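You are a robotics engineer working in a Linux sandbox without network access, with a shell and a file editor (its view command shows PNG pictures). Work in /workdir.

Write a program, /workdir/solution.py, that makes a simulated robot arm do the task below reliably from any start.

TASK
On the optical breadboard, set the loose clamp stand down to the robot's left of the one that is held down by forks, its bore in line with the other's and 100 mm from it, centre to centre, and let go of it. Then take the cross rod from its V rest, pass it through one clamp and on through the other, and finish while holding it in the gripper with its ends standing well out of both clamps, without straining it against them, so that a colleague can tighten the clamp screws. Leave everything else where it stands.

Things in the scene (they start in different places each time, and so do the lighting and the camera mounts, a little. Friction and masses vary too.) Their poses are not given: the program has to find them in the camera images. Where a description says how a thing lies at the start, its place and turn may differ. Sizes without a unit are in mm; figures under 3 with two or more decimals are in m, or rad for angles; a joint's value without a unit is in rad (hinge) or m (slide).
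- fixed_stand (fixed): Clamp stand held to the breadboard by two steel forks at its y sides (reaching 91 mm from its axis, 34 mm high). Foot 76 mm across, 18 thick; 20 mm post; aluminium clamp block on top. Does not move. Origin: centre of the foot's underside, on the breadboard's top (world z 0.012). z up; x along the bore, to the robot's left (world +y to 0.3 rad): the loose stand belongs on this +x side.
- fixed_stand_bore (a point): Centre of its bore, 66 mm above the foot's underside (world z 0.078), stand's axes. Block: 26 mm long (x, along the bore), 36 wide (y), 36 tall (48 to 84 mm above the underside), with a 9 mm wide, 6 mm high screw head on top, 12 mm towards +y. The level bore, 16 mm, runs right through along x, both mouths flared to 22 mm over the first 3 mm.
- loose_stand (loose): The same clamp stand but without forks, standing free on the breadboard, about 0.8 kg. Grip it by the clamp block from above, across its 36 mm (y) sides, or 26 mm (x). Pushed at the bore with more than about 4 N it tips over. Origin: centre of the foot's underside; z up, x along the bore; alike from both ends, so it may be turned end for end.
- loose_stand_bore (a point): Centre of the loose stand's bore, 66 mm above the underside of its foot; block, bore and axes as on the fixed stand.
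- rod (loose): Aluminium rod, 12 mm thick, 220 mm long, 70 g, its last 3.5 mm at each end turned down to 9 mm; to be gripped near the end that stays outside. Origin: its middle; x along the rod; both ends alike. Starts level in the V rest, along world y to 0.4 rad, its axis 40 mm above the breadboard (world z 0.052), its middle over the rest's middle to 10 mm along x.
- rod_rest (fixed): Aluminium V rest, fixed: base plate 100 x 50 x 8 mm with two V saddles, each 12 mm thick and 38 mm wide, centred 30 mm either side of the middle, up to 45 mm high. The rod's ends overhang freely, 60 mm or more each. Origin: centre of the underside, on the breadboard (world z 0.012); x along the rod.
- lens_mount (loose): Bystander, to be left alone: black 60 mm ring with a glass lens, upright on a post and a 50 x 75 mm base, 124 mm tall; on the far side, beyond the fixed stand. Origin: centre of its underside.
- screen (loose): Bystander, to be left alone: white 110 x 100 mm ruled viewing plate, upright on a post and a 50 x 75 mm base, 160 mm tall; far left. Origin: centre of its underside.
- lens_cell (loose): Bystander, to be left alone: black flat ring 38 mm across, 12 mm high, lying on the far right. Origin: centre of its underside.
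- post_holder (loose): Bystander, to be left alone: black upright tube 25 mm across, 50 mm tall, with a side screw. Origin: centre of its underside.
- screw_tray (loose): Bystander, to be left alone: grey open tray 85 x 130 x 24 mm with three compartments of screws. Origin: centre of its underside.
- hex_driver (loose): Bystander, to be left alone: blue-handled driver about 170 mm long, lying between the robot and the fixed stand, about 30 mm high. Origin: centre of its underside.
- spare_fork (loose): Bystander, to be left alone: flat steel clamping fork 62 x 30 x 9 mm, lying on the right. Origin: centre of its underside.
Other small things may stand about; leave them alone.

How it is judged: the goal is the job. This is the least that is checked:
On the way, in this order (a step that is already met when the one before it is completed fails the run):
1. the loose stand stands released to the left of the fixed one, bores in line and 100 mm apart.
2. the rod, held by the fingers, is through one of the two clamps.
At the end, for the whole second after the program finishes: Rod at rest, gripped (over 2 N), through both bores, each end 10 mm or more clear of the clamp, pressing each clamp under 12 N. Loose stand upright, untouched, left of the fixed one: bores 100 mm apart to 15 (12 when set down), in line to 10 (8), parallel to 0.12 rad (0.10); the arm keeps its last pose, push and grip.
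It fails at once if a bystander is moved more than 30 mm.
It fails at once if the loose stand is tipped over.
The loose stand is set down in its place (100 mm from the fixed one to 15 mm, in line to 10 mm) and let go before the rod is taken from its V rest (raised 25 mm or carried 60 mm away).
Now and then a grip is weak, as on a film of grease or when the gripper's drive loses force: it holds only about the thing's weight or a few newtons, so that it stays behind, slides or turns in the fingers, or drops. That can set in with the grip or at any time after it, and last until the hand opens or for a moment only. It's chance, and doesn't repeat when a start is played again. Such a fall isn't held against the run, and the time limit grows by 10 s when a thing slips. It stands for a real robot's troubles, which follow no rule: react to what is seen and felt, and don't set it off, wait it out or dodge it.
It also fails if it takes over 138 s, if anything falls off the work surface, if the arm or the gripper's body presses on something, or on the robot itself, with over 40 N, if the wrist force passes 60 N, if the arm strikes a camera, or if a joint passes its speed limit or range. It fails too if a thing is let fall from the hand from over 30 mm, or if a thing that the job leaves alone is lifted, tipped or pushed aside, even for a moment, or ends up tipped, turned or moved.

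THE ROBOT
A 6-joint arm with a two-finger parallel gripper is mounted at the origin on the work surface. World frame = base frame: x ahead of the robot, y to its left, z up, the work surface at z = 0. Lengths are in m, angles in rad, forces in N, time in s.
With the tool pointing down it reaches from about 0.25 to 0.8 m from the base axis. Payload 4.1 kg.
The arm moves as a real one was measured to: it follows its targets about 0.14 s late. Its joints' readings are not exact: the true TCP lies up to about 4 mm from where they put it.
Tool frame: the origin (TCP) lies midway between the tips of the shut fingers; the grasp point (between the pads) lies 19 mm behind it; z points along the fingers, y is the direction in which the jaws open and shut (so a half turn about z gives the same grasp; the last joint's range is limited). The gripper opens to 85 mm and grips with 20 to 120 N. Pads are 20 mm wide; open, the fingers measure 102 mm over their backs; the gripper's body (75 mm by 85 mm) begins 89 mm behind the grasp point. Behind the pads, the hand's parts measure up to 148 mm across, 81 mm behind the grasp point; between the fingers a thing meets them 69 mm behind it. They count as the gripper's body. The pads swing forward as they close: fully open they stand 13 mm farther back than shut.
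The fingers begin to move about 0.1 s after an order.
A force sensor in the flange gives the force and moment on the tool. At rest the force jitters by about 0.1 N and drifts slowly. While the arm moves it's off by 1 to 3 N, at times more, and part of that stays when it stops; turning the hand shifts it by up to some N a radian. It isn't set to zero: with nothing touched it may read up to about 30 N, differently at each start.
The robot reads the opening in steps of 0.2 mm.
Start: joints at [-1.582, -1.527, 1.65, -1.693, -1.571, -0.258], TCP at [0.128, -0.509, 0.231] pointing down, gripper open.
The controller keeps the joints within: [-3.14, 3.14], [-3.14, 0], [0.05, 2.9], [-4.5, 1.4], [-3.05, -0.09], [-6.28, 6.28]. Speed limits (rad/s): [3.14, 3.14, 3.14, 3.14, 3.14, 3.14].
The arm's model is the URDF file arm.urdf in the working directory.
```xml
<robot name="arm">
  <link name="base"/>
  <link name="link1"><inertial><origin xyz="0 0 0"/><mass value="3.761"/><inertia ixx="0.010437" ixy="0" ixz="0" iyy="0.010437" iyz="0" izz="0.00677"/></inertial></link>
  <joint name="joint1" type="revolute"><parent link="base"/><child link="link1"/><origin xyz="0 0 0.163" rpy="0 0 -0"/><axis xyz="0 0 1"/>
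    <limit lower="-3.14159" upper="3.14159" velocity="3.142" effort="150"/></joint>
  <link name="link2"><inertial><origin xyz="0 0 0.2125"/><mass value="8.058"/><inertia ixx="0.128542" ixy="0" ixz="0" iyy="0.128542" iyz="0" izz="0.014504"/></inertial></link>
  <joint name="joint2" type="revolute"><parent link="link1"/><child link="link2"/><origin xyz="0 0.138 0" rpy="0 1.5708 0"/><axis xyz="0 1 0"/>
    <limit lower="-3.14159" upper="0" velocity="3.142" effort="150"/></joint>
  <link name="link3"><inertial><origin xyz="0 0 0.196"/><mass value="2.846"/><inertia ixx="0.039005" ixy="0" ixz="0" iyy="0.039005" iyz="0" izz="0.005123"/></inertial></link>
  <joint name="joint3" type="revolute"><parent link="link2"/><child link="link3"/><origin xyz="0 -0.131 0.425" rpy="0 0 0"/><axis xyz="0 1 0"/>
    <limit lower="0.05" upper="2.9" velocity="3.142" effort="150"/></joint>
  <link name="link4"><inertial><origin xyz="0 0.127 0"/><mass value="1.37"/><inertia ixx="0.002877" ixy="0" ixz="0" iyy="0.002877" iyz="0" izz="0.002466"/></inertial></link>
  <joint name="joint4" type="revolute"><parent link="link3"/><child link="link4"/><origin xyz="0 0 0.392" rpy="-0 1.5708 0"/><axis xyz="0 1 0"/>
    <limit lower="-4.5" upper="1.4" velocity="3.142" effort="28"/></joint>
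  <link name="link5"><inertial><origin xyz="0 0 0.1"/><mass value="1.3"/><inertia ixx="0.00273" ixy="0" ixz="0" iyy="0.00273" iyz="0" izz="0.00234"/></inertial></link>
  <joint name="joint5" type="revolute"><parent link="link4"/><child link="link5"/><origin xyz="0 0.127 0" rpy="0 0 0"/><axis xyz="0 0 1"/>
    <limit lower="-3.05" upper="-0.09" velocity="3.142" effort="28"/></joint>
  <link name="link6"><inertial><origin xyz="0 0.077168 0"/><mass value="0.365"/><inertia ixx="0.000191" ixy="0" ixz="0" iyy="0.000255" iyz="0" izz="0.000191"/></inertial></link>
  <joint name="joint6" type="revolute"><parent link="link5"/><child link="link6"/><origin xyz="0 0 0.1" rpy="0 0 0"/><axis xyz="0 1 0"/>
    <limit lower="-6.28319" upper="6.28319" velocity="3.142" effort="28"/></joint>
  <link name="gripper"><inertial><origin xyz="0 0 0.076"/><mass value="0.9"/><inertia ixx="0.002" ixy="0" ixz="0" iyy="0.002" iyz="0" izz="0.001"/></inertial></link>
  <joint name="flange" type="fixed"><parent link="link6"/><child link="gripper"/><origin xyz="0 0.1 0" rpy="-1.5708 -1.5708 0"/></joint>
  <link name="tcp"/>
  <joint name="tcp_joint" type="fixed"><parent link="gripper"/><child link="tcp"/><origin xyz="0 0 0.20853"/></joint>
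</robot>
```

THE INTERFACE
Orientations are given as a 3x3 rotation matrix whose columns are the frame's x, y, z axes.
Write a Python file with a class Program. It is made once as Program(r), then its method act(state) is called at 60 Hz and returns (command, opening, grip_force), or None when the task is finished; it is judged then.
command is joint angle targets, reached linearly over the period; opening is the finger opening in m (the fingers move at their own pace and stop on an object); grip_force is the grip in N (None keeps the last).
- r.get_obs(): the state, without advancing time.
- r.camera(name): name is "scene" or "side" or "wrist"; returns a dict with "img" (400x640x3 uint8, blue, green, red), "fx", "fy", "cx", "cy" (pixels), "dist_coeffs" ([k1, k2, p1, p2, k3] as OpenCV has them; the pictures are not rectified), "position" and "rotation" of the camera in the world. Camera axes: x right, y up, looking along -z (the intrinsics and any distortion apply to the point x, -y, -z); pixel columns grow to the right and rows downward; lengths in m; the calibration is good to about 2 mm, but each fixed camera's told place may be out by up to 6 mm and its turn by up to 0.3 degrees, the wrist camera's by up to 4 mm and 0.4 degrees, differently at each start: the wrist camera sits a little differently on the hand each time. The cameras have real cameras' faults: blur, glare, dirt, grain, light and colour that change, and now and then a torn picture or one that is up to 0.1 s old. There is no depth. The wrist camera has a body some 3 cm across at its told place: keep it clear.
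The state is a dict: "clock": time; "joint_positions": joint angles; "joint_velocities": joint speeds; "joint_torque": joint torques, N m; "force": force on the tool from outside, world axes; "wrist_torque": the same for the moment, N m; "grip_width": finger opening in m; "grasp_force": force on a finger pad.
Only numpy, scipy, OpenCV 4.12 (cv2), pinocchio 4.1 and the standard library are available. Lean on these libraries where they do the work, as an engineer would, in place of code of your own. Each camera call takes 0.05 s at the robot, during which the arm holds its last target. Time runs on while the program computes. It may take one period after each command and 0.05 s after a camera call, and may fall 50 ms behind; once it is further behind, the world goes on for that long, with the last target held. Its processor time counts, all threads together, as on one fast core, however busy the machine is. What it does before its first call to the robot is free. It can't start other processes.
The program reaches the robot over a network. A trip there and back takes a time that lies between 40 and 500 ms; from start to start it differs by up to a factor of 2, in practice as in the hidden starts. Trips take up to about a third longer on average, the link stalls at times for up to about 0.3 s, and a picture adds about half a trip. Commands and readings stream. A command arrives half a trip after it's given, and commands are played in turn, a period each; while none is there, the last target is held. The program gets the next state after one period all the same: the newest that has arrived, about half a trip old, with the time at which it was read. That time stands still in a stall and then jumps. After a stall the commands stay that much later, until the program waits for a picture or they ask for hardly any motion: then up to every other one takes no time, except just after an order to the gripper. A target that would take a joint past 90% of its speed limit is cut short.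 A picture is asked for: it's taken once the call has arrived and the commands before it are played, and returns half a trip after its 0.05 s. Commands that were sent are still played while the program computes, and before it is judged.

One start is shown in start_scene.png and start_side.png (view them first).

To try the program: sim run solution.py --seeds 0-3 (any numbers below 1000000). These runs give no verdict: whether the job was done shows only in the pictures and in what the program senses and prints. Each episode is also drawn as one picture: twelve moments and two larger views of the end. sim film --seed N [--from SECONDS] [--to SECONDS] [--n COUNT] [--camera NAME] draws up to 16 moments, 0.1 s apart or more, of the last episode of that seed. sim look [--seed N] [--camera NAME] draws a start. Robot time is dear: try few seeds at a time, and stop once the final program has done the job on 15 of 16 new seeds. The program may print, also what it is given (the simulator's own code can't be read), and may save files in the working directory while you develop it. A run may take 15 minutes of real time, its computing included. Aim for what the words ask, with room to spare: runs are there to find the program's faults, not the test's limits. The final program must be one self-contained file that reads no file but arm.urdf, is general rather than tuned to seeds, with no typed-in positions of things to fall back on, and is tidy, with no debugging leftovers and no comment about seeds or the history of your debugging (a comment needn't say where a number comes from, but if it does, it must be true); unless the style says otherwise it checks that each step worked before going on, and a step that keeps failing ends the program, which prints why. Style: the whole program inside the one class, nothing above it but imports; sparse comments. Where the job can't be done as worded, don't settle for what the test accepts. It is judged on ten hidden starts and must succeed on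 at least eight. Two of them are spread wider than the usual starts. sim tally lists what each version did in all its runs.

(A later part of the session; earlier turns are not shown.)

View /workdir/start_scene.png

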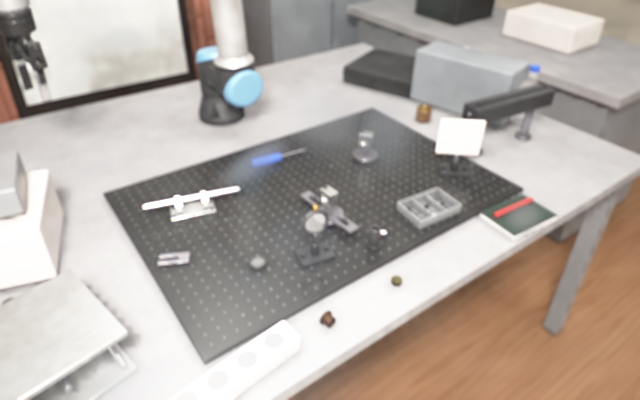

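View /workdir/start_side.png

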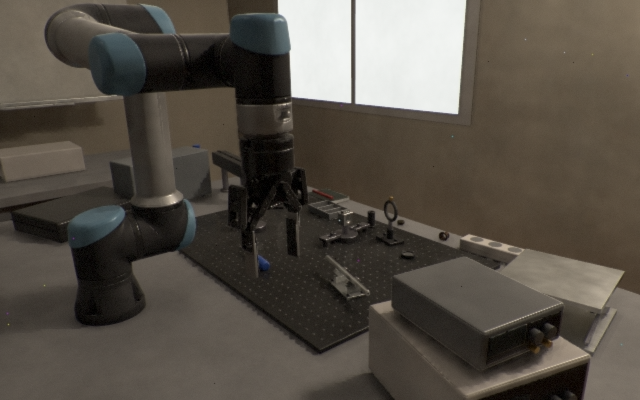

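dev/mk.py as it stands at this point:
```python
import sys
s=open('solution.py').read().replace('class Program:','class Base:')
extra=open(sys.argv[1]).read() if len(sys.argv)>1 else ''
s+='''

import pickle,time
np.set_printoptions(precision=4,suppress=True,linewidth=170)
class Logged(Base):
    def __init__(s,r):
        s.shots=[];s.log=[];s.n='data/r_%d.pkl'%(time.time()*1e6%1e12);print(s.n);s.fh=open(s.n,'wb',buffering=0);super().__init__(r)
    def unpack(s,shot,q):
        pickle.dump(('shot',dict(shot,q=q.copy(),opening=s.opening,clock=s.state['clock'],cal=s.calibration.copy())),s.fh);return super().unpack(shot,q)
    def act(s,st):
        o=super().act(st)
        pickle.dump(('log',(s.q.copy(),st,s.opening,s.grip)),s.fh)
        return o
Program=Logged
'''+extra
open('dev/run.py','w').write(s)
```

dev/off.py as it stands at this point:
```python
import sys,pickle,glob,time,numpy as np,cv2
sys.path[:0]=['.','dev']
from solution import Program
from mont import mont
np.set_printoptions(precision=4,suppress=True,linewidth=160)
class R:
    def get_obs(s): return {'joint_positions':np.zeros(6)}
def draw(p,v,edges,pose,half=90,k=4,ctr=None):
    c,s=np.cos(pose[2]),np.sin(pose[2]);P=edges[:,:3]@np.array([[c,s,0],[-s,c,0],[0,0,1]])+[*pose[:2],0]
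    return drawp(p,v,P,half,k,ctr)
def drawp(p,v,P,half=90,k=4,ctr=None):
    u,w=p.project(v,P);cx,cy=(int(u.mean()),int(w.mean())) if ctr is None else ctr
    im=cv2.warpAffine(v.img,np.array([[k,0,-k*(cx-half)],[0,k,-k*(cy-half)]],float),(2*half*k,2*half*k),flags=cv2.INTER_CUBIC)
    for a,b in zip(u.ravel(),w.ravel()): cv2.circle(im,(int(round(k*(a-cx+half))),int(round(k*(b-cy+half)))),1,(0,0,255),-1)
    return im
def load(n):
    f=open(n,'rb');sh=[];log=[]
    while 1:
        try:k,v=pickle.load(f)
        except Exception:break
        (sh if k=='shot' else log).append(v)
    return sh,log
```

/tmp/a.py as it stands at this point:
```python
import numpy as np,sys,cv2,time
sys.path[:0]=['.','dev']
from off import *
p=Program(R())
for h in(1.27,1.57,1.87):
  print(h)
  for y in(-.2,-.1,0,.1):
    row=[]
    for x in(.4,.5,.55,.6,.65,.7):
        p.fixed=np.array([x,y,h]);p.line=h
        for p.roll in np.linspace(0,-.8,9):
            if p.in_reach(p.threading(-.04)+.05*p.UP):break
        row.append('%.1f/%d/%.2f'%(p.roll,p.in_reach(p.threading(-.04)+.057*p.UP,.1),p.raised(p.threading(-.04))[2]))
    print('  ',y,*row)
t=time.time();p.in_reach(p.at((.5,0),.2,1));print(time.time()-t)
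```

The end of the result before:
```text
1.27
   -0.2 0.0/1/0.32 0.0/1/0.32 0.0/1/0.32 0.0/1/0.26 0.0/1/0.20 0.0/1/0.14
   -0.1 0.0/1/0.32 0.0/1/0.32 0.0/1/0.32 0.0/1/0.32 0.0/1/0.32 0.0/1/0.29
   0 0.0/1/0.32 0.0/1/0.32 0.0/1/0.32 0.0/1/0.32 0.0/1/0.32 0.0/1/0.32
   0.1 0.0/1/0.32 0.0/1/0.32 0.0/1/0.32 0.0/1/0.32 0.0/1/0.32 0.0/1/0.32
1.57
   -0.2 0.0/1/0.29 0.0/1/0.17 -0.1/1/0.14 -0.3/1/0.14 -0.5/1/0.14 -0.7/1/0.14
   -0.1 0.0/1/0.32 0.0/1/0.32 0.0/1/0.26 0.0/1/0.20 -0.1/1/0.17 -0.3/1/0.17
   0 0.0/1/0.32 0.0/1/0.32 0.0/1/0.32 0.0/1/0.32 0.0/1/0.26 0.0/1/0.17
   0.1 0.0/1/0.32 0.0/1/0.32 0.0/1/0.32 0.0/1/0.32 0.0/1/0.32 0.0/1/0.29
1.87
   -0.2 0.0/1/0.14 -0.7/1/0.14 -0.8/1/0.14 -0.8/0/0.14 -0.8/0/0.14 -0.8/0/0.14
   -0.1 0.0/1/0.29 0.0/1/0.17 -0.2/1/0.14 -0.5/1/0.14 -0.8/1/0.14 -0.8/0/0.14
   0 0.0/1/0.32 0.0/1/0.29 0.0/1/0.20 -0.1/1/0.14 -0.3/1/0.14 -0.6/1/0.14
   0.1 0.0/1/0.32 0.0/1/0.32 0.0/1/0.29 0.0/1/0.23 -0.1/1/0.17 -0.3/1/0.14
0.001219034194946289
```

```bash
cd /workdir; python3 dev/mk.py; sim run dev/run.py --seeds 1; sim run dev/run.py --seeds 6-8
```

```text
seed 1: ran (71.84 s, 0.84 s of it while the program computed)
  peaks (forces smoothed over 0.04 s; joint_speed as a share of its limit): {'wrist_N': 20.75, 'joint_speed': 0.59}
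  printed:
    data/r_216392277138.pkl
    survey [ 0.5553 -0.0072  1.85  ] 1.5755388 [ 0.5255 -0.2297  0.    ] 1.221543 [0.4613 0.3397 1.6047] 0.58166593
    fixed [ 0.5565 -0.0073  1.8389] 1.2238773
    loose [ 0.5255 -0.23    0.8943] 1.2470841 17.075
    sag [(array([-0.0003,  0.0014]), np.float32(0.70987266)), (array([-0.001,  0.003]), np.float32(0.6742298)), (array([-0.0018,  0.015 ]), np.float32(0.15310346)), (array([0.0042, 0.0237]), np.float32(0.15825526))] 51.226905807852745
    route [(np.float64(0.46000000000000013), np.float64(-0.07733377012309495)), (np.float64(0.46000000000000013), np.float64(0.08266622987690506)), array([0.53  , 0.0891, 1.8389])]
    sag [(array([-0.0007,  0.0039]), np.float32(0.81384474)), (array([-0.0007,  0.0039]), np.float32(0.81384474)), (array([-0.0013,  0.013 ]), np.float32(0.28146008)), (array([-0.0002,  0.027 ]), np.float32(0.12684005))] 51.26715235412121
    loose [0.5295 0.0892 1.842 ] 1.1631869 34.9167
    error [-0.0004  0.0001  0.0031]
    fixed [ 0.5565 -0.0071  1.8385] 1.2093369
    room 1.604739183937754 0.006607794712731825 0.21073241082208913
    room 4.746331837527547 0.2997969943637693 -0.0928062278773595
    rod [0.4613 0.3398 1.6018] 1.0337616 [0.4611 0.3456 0.052 ] 1.004273 -0.20530874
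    tip 0.006 0.59 71.7387905716896 0.00644 44.075
    tip 0.002 1.23 71.81098312139511 0.00644 47.8667
    tip 0.002 1.10 71.73641234636307 0.00644 50.0917
    tip 0.054 0.49 71.7347802221775 0.00644 56.95
    tip 0.002 0.89 71.7305052280426 0.00644 61.6833
    tip 0.000 1.03 71.72640457749367 0.00644 70.1083
    final 1.0283669 [-0.0003 -0.0003  0.    ] 0.8124345 [-0.8253 -0.8586  0.4345  0.0103 -0.0012  0.0127] [np.float64(-0.0034999999999999996), np.float64(-0.0034999999999999996), np.float64(-0.0055)] [0. 0. 0.] 0.0
    Done: the rod is held through both clamps.
seed 1 drawn, picture: /workdir/pics/film_12_1.png
1 run
seed 6: ran (72.11 s, 0.92 s of it while the program computed)
  peaks (forces smoothed over 0.04 s; joint_speed as a share of its limit): {'wrist_N': 14.11, 'joint_speed': 0.64}
  printed:
    data/r_216535042526.pkl
    survey [ 0.6472 -0.1078  1.5   ] 1.0501016 [0.5799 0.2128 0.    ] 1.3315685 [ 0.4369 -0.333   1.854 ] 0.656768
    fixed [ 0.647  -0.108   1.4969] 1.2213044
    loose [0.5801 0.2136 2.7466] 1.2842519 16.7917
    sag [(array([-0.0008,  0.0032]), np.float32(0.67314494)), (array([-0.0008,  0.0033]), np.float32(0.6732077)), (array([-0.0014,  0.013 ]), np.float32(0.31078613)), (array([-0.0038,  0.032 ]), np.float32(0.1462448))] 52.38120564509359
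    route [array([ 0.6543, -0.0083,  1.4969])]
    sag [(array([-0.0008,  0.0032]), np.float32(0.57630223)), (array([-0.0008,  0.0033]), np.float32(0.5772784)), (array([-0.0017,  0.0139]), np.float32(0.24806568)), (array([0.0024, 0.0277]), np.float32(0.1491133))] 52.28316532514668
    loose [ 0.6529 -0.0084  1.4964] 1.1122382 33.275
    error [-0.0015 -0.0001 -0.0005]
    fixed [ 0.6468 -0.1081  1.4966] 1.1216688
    room 1.8540477553663262 0.3139755654419673 -0.07921179041338546
    room 4.9956404089561195 0.19476637671541877 0.12387448863751953
    rod [ 0.4366 -0.3332  1.8513] 1.1386317 [ 0.434 -0.324  0.052] 2.0564923 -0.20552772
    tip 0.004 1.21 71.64329320192337 0.00644 43.5917
    tip 0.006 0.40 71.64908409118652 0.00644 48.5667
    tip 0.006 1.16 71.63736060261726 0.00644 50.5833
    tip 0.054 0.31 71.64026007056236 0.00644 57.35
    tip 0.004 1.45 71.6408421099186 0.00644 61.9083
    tip 0.004 1.64 71.64091050624847 0.00644 70.3917
    final 1.6449431 [-0.0002 -0.0008  0.    ] 0.8376949 [-0.0673 -0.7191 -0.398  -0.0242  0.0105 -0.0182] [np.float64(-0.004), np.float64(-0.0009999999999999992), np.float64(-0.003)] [0. 0. 0.] 0.0
    Done: the rod is held through both clamps.
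seed 7: ran (83.88 s, 0.8 s of it while the program computed)
  peaks (forces smoothed over 0.04 s; joint_speed as a share of its limit): {'wrist_N': 20.85, 'joint_speed': 0.62}
  printed:
    data/r_216535042547.pkl
    survey [0.5003 0.0277 1.4   ] 1.7319471 [ 0.3893 -0.3659  0.    ] 0.87518483 [0.4758 0.3239 1.3917] 0.61691546
    fixed [0.4995 0.0285 1.4066] 1.2186699
    loose [ 0.3893 -0.3663  1.0135] 1.3414361 16.95
    sag [(array([-0.0006,  0.0035]), np.float32(0.7799163)), (array([-0.0004,  0.003 ]), np.float32(0.778753)), (array([-0.0016,  0.013 ]), np.float32(0.29415122)), (array([-0.0038,  0.0355]), np.float32(0.21508074))] 51.29452094435692
    route [(np.float64(0.31), np.float64(-0.13148358696344803)), (np.float64(0.31), np.float64(0.18851641303655198)), array([0.5158, 0.1272, 1.4066])]
    sag [(array([-0.0006,  0.002 ]), np.float32(0.69308364)), (array([-0.0008,  0.003 ]), np.float32(0.6793594)), (array([0.0038, 0.0236]), np.float32(0.24290617)), (array([0.0036, 0.0243]), np.float32(0.24347597))] 51.307710483670235
    loose [0.5154 0.1266 1.4023] 1.3425548 36.0083
    error [-0.0004 -0.0006 -0.0043]
    fixed [0.4993 0.0284 1.4069] 1.2435169
    room 1.391659183937754 0.0022456885726594364 0.18190788193447574
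    room 4.533251837527547 0.23881577120100536 -0.0769161321222382
    rod [0.4757 0.3239 1.3927] 1.0781595 [0.4755 0.3229 0.052 ] 2.0236664 0.10189286
    tip 0.028 1.15 75.30152320861816 0.005796000000000001 44.8167
    The rod slipped in its rest; taking it again.
    rod [0.4757 0.3239 1.395 ] 1.0859188 [0.4755 0.3224 0.052 ] 2.016921 0.099569485
    tip 0.002 1.15 71.69434905052185 0.00644 55.9417
    tip 0.000 0.86 71.70361921191216 0.00644 59.4667
    tip 0.002 1.45 71.67119309306145 0.00644 62.3083
    tip 0.046 0.70 71.70069292187691 0.00644 69.0083
    tip 0.002 1.38 71.70083329081535 0.00644 73.7083
    tip 0.002 1.51 71.70100226998329 0.00644 82.1083
    final 1.511867 [-0.0004 -0.0012  0.    ] 0.8567918 [-0.5643  0.7335 -0.9763 -0.0271  0.0114  0.013 ] [np.float64(-0.0034999999999999996), np.float64(-0.002), np.float64(-0.003)] [0. 0. 0.] 0.0
    Done: the rod is held through both clamps.
seed 8: ran (96.37 s, 0.78 s of it while the program computed)
  peaks (forces smoothed over 0.04 s; joint_speed as a share of its limit): {'wrist_N': 20.19, 'joint_speed': 0.72}
  printed:
    data/r_216535149388.pkl
    survey [0.521  0.0222 1.75  ] 1.7403761 [0.5102 0.2186 0.    ] 1.3325771 [ 0.3279 -0.3523  1.3787] 0.55867994
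    fixed [0.5214 0.0232 1.7458] 1.2389418
    loose [0.5102 0.219  2.0959] 1.3968215 15.4167
    sag [(array([-0.0006,  0.0023]), np.float32(0.6179654)), (array([-0.0008,  0.003 ]), np.float32(0.61453354)), (array([-0.0014,  0.013 ]), np.float32(0.27060232)), (array([-0.0024,  0.023 ]), np.float32(0.09407762))] 51.62130229175091
    route [array([0.504 , 0.1217, 1.7458])]
    sag [(array([-0.0008,  0.004 ]), np.float32(0.67947197)), (array([-0.0008,  0.004 ]), np.float32(0.67947197)), (array([-0.0014,  0.013 ]), np.float32(0.2979374)), (array([-0.0024,  0.023 ]), np.float32(0.13367449))] 51.57853089272976
    loose [0.503  0.1217 1.7477] 1.3966663 30.5083
    error [-0.001  -0.      0.0019]
    fixed [0.5212 0.0232 1.7449] 1.1981912
    room 1.3786648982234682 0.461332696616531 -0.10081275025517174
    room 4.520257551813261 0.16396518325077972 0.10708430725680666
    rod [ 0.3279 -0.3523  1.3764] 1.0866036 [ 0.3266 -0.3589  0.052 ] 0.61672807 -0.35859358
    tip -0.050 -0.38 71.65624424815178 0.00644 39.5833
    The rod slipped in its rest; taking it again.
    rod [ 0.3279 -0.3522  1.3765] 1.086879 [ 0.3267 -0.3583  0.052 ] 0.72042555 -0.24124831
    tip -0.050 -0.39 75.3503255546093 0.0059570000000000005 49.625
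    The rod slipped in its rest; taking it again.
    rod [ 0.3279 -0.3522  1.3768] 1.0807735 [ 0.3267 -0.3583  0.052 ] 0.73244476 -0.46717787
    tip -0.008 0.58 6.474228501319885 0.011431 59.225
    The rod slipped in its rest; taking it again.
    rod [ 0.328  -0.3522  1.3769] 1.070063 [ 0.3268 -0.3581  0.052 ] 0.662467 -0.35594648
    tip 0.004 0.36 71.64308935403824 0.00644 69.1583
    tip 0.002 0.59 71.65536895394325 0.00644 73.475
    tip 0.006 1.38 71.64597943425179 0.00644 76.125
    tip 0.074 0.30 71.64616405963898 0.00644 82.4167
    tip 0.006 1.51 71.6443718969822 0.00644 86.7417
    tip 0.004 1.44 71.64289847016335 0.00644 94.75
    final 1.4393439 [-0.0001 -0.0006  0.    ] 0.8491326 [ 0.4484  0.3853  0.3207 -0.0025 -0.0154  0.0036] [np.float64(-0.0014999999999999996), np.float64(-0.0025000000000000005), np.float64(-0.0005000000000000004)] [0. 0. 0.] 0.0
    Done: the rod is held through both clamps.
seed 6 drawn, picture: /workdir/pics/film_15_6.png
seed 7 drawn, picture: /workdir/pics/film_15_7.png
seed 8 drawn, picture: /workdir/pics/film_15_8.png
3 run
```

View /workdir/pics/film_15_8.png

```bash
cd /workdir; cat > /tmp/a.py <<'E'
import numpy as np,sys,cv2,time
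sys.path[:0]=['.','dev']
from off import *
def events(fn):
    sh,log=load(fn);prev=None
    for q,st,o,g in log:
        k=(o,round(st['grasp_force']/8))
        if k!=prev and o==0: print('(%.2f f%.0f w%.1f)'%(st['clock'],st['grasp_force'],st['grip_width']*1e3),end=' ')
        prev=k
    print();return sh
for f in ['data/r_216392277138.pkl','data/r_216535042526.pkl','data/r_216535042547.pkl','data/r_216535149388.pkl']: sh=events(f)
cv2.imwrite('/tmp/z.png',mont([sh[i]['img'] for i in(10,11,12,15,18,21,22,24,26)]))
E
python3 /tmp/a.py
```

View /tmp/z.png

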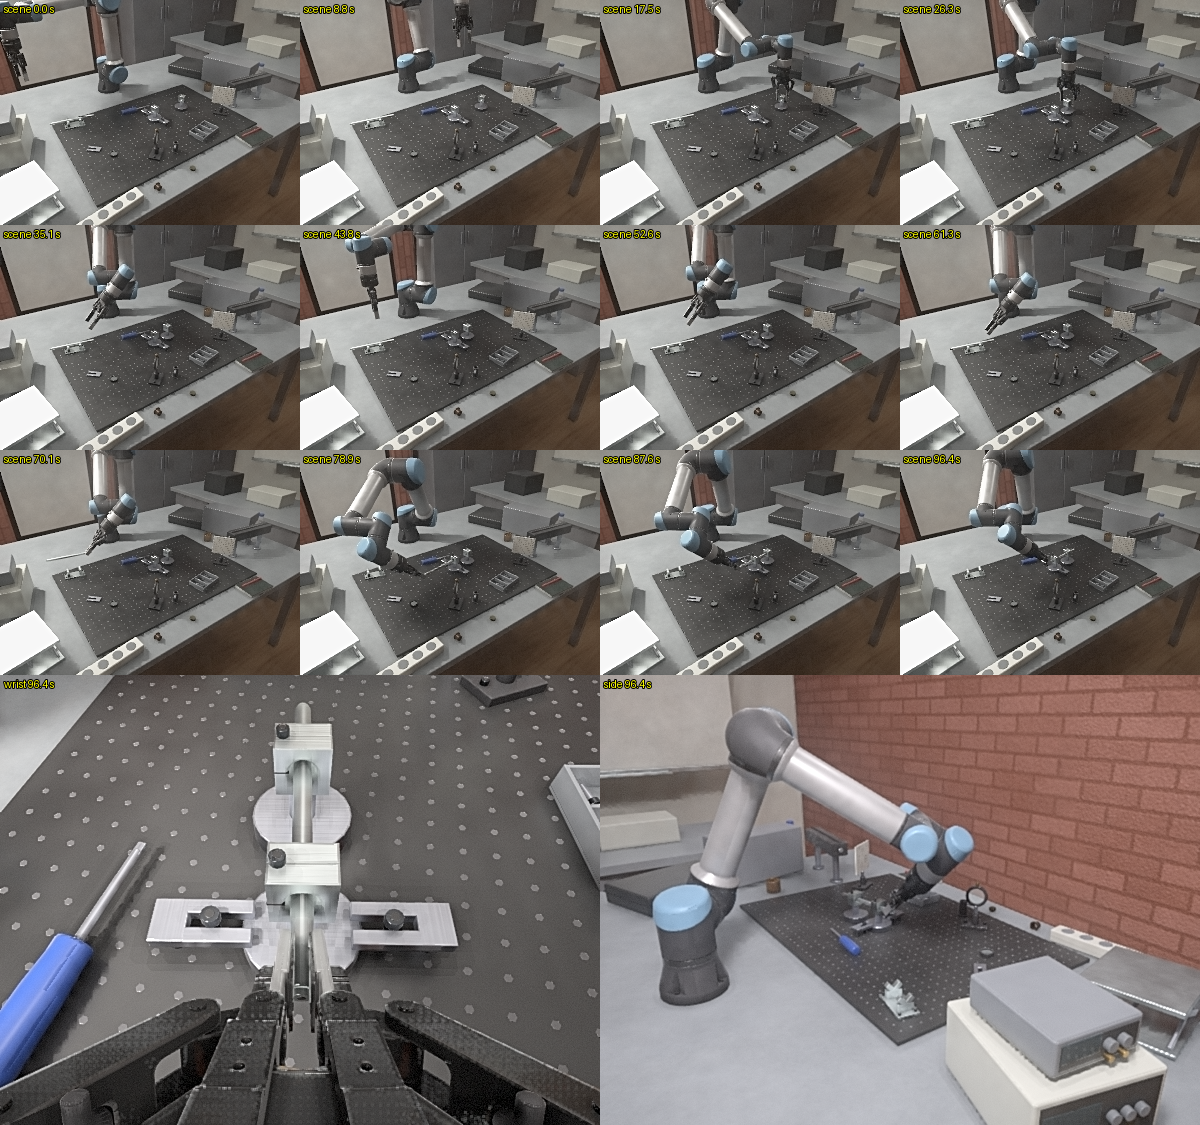

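```text
(18.63 f0 w65.0) (19.42 f37 w34.5) (19.43 f52 w34.0) (20.20 f52 w34.0) (28.94 f52 w34.0) (41.33 f0 w39.9) (42.09 f16 w10.5) (42.11 f43 w8.4) (42.12 f71 w6.4) 
(18.36 f0 w65.0) (19.13 f15 w35.4) (19.15 f53 w34.0) (40.97 f0 w39.9) (41.71 f16 w10.5) (41.73 f43 w8.4) (41.74 f70 w6.4) 
(18.53 f0 w65.0) (19.32 f37 w34.5) (19.35 f53 w34.0) (20.15 f52 w34.0) (29.96 f52 w34.0) (42.23 f0 w39.9) (43.06 f30 w9.5) (43.08 f57 w7.4) (43.09 f72 w6.4) (43.36 f58 w7.4) (43.61 f28 w9.5) (44.71 f75 w5.8) (53.18 f0 w39.9) (53.95 f16 w10.5) (53.97 f43 w8.4) (53.99 f72 w6.4) 
(16.98 f0 w65.0) (17.59 f11 w35.4) (17.60 f38 w34.5) (17.74 f53 w34.0) (18.29 f52 w34.0) (24.97 f52 w34.0) (37.21 f0 w39.9) (37.83 f16 w10.5) (37.85 f43 w8.4) (37.86 f57 w7.4) (37.87 f71 w6.4) (47.48 f0 w39.9) (48.12 f16 w10.5) (48.13 f30 w9.5) (48.15 f57 w7.4) (48.17 f72 w6.4) (48.65 f64 w7.1) (48.67 f22 w10.3) (48.67 f14 w10.8) (49.56 f75 w6.0) (57.34 f0 w39.9) (58.02 f16 w10.5) (58.04 f43 w8.4) (58.06 f70 w6.4) (58.28 f9 w11.1) (66.81 f0 w39.9) (67.42 f16 w10.5) (67.43 f43 w8.4) (67.45 f70 w6.4)
```

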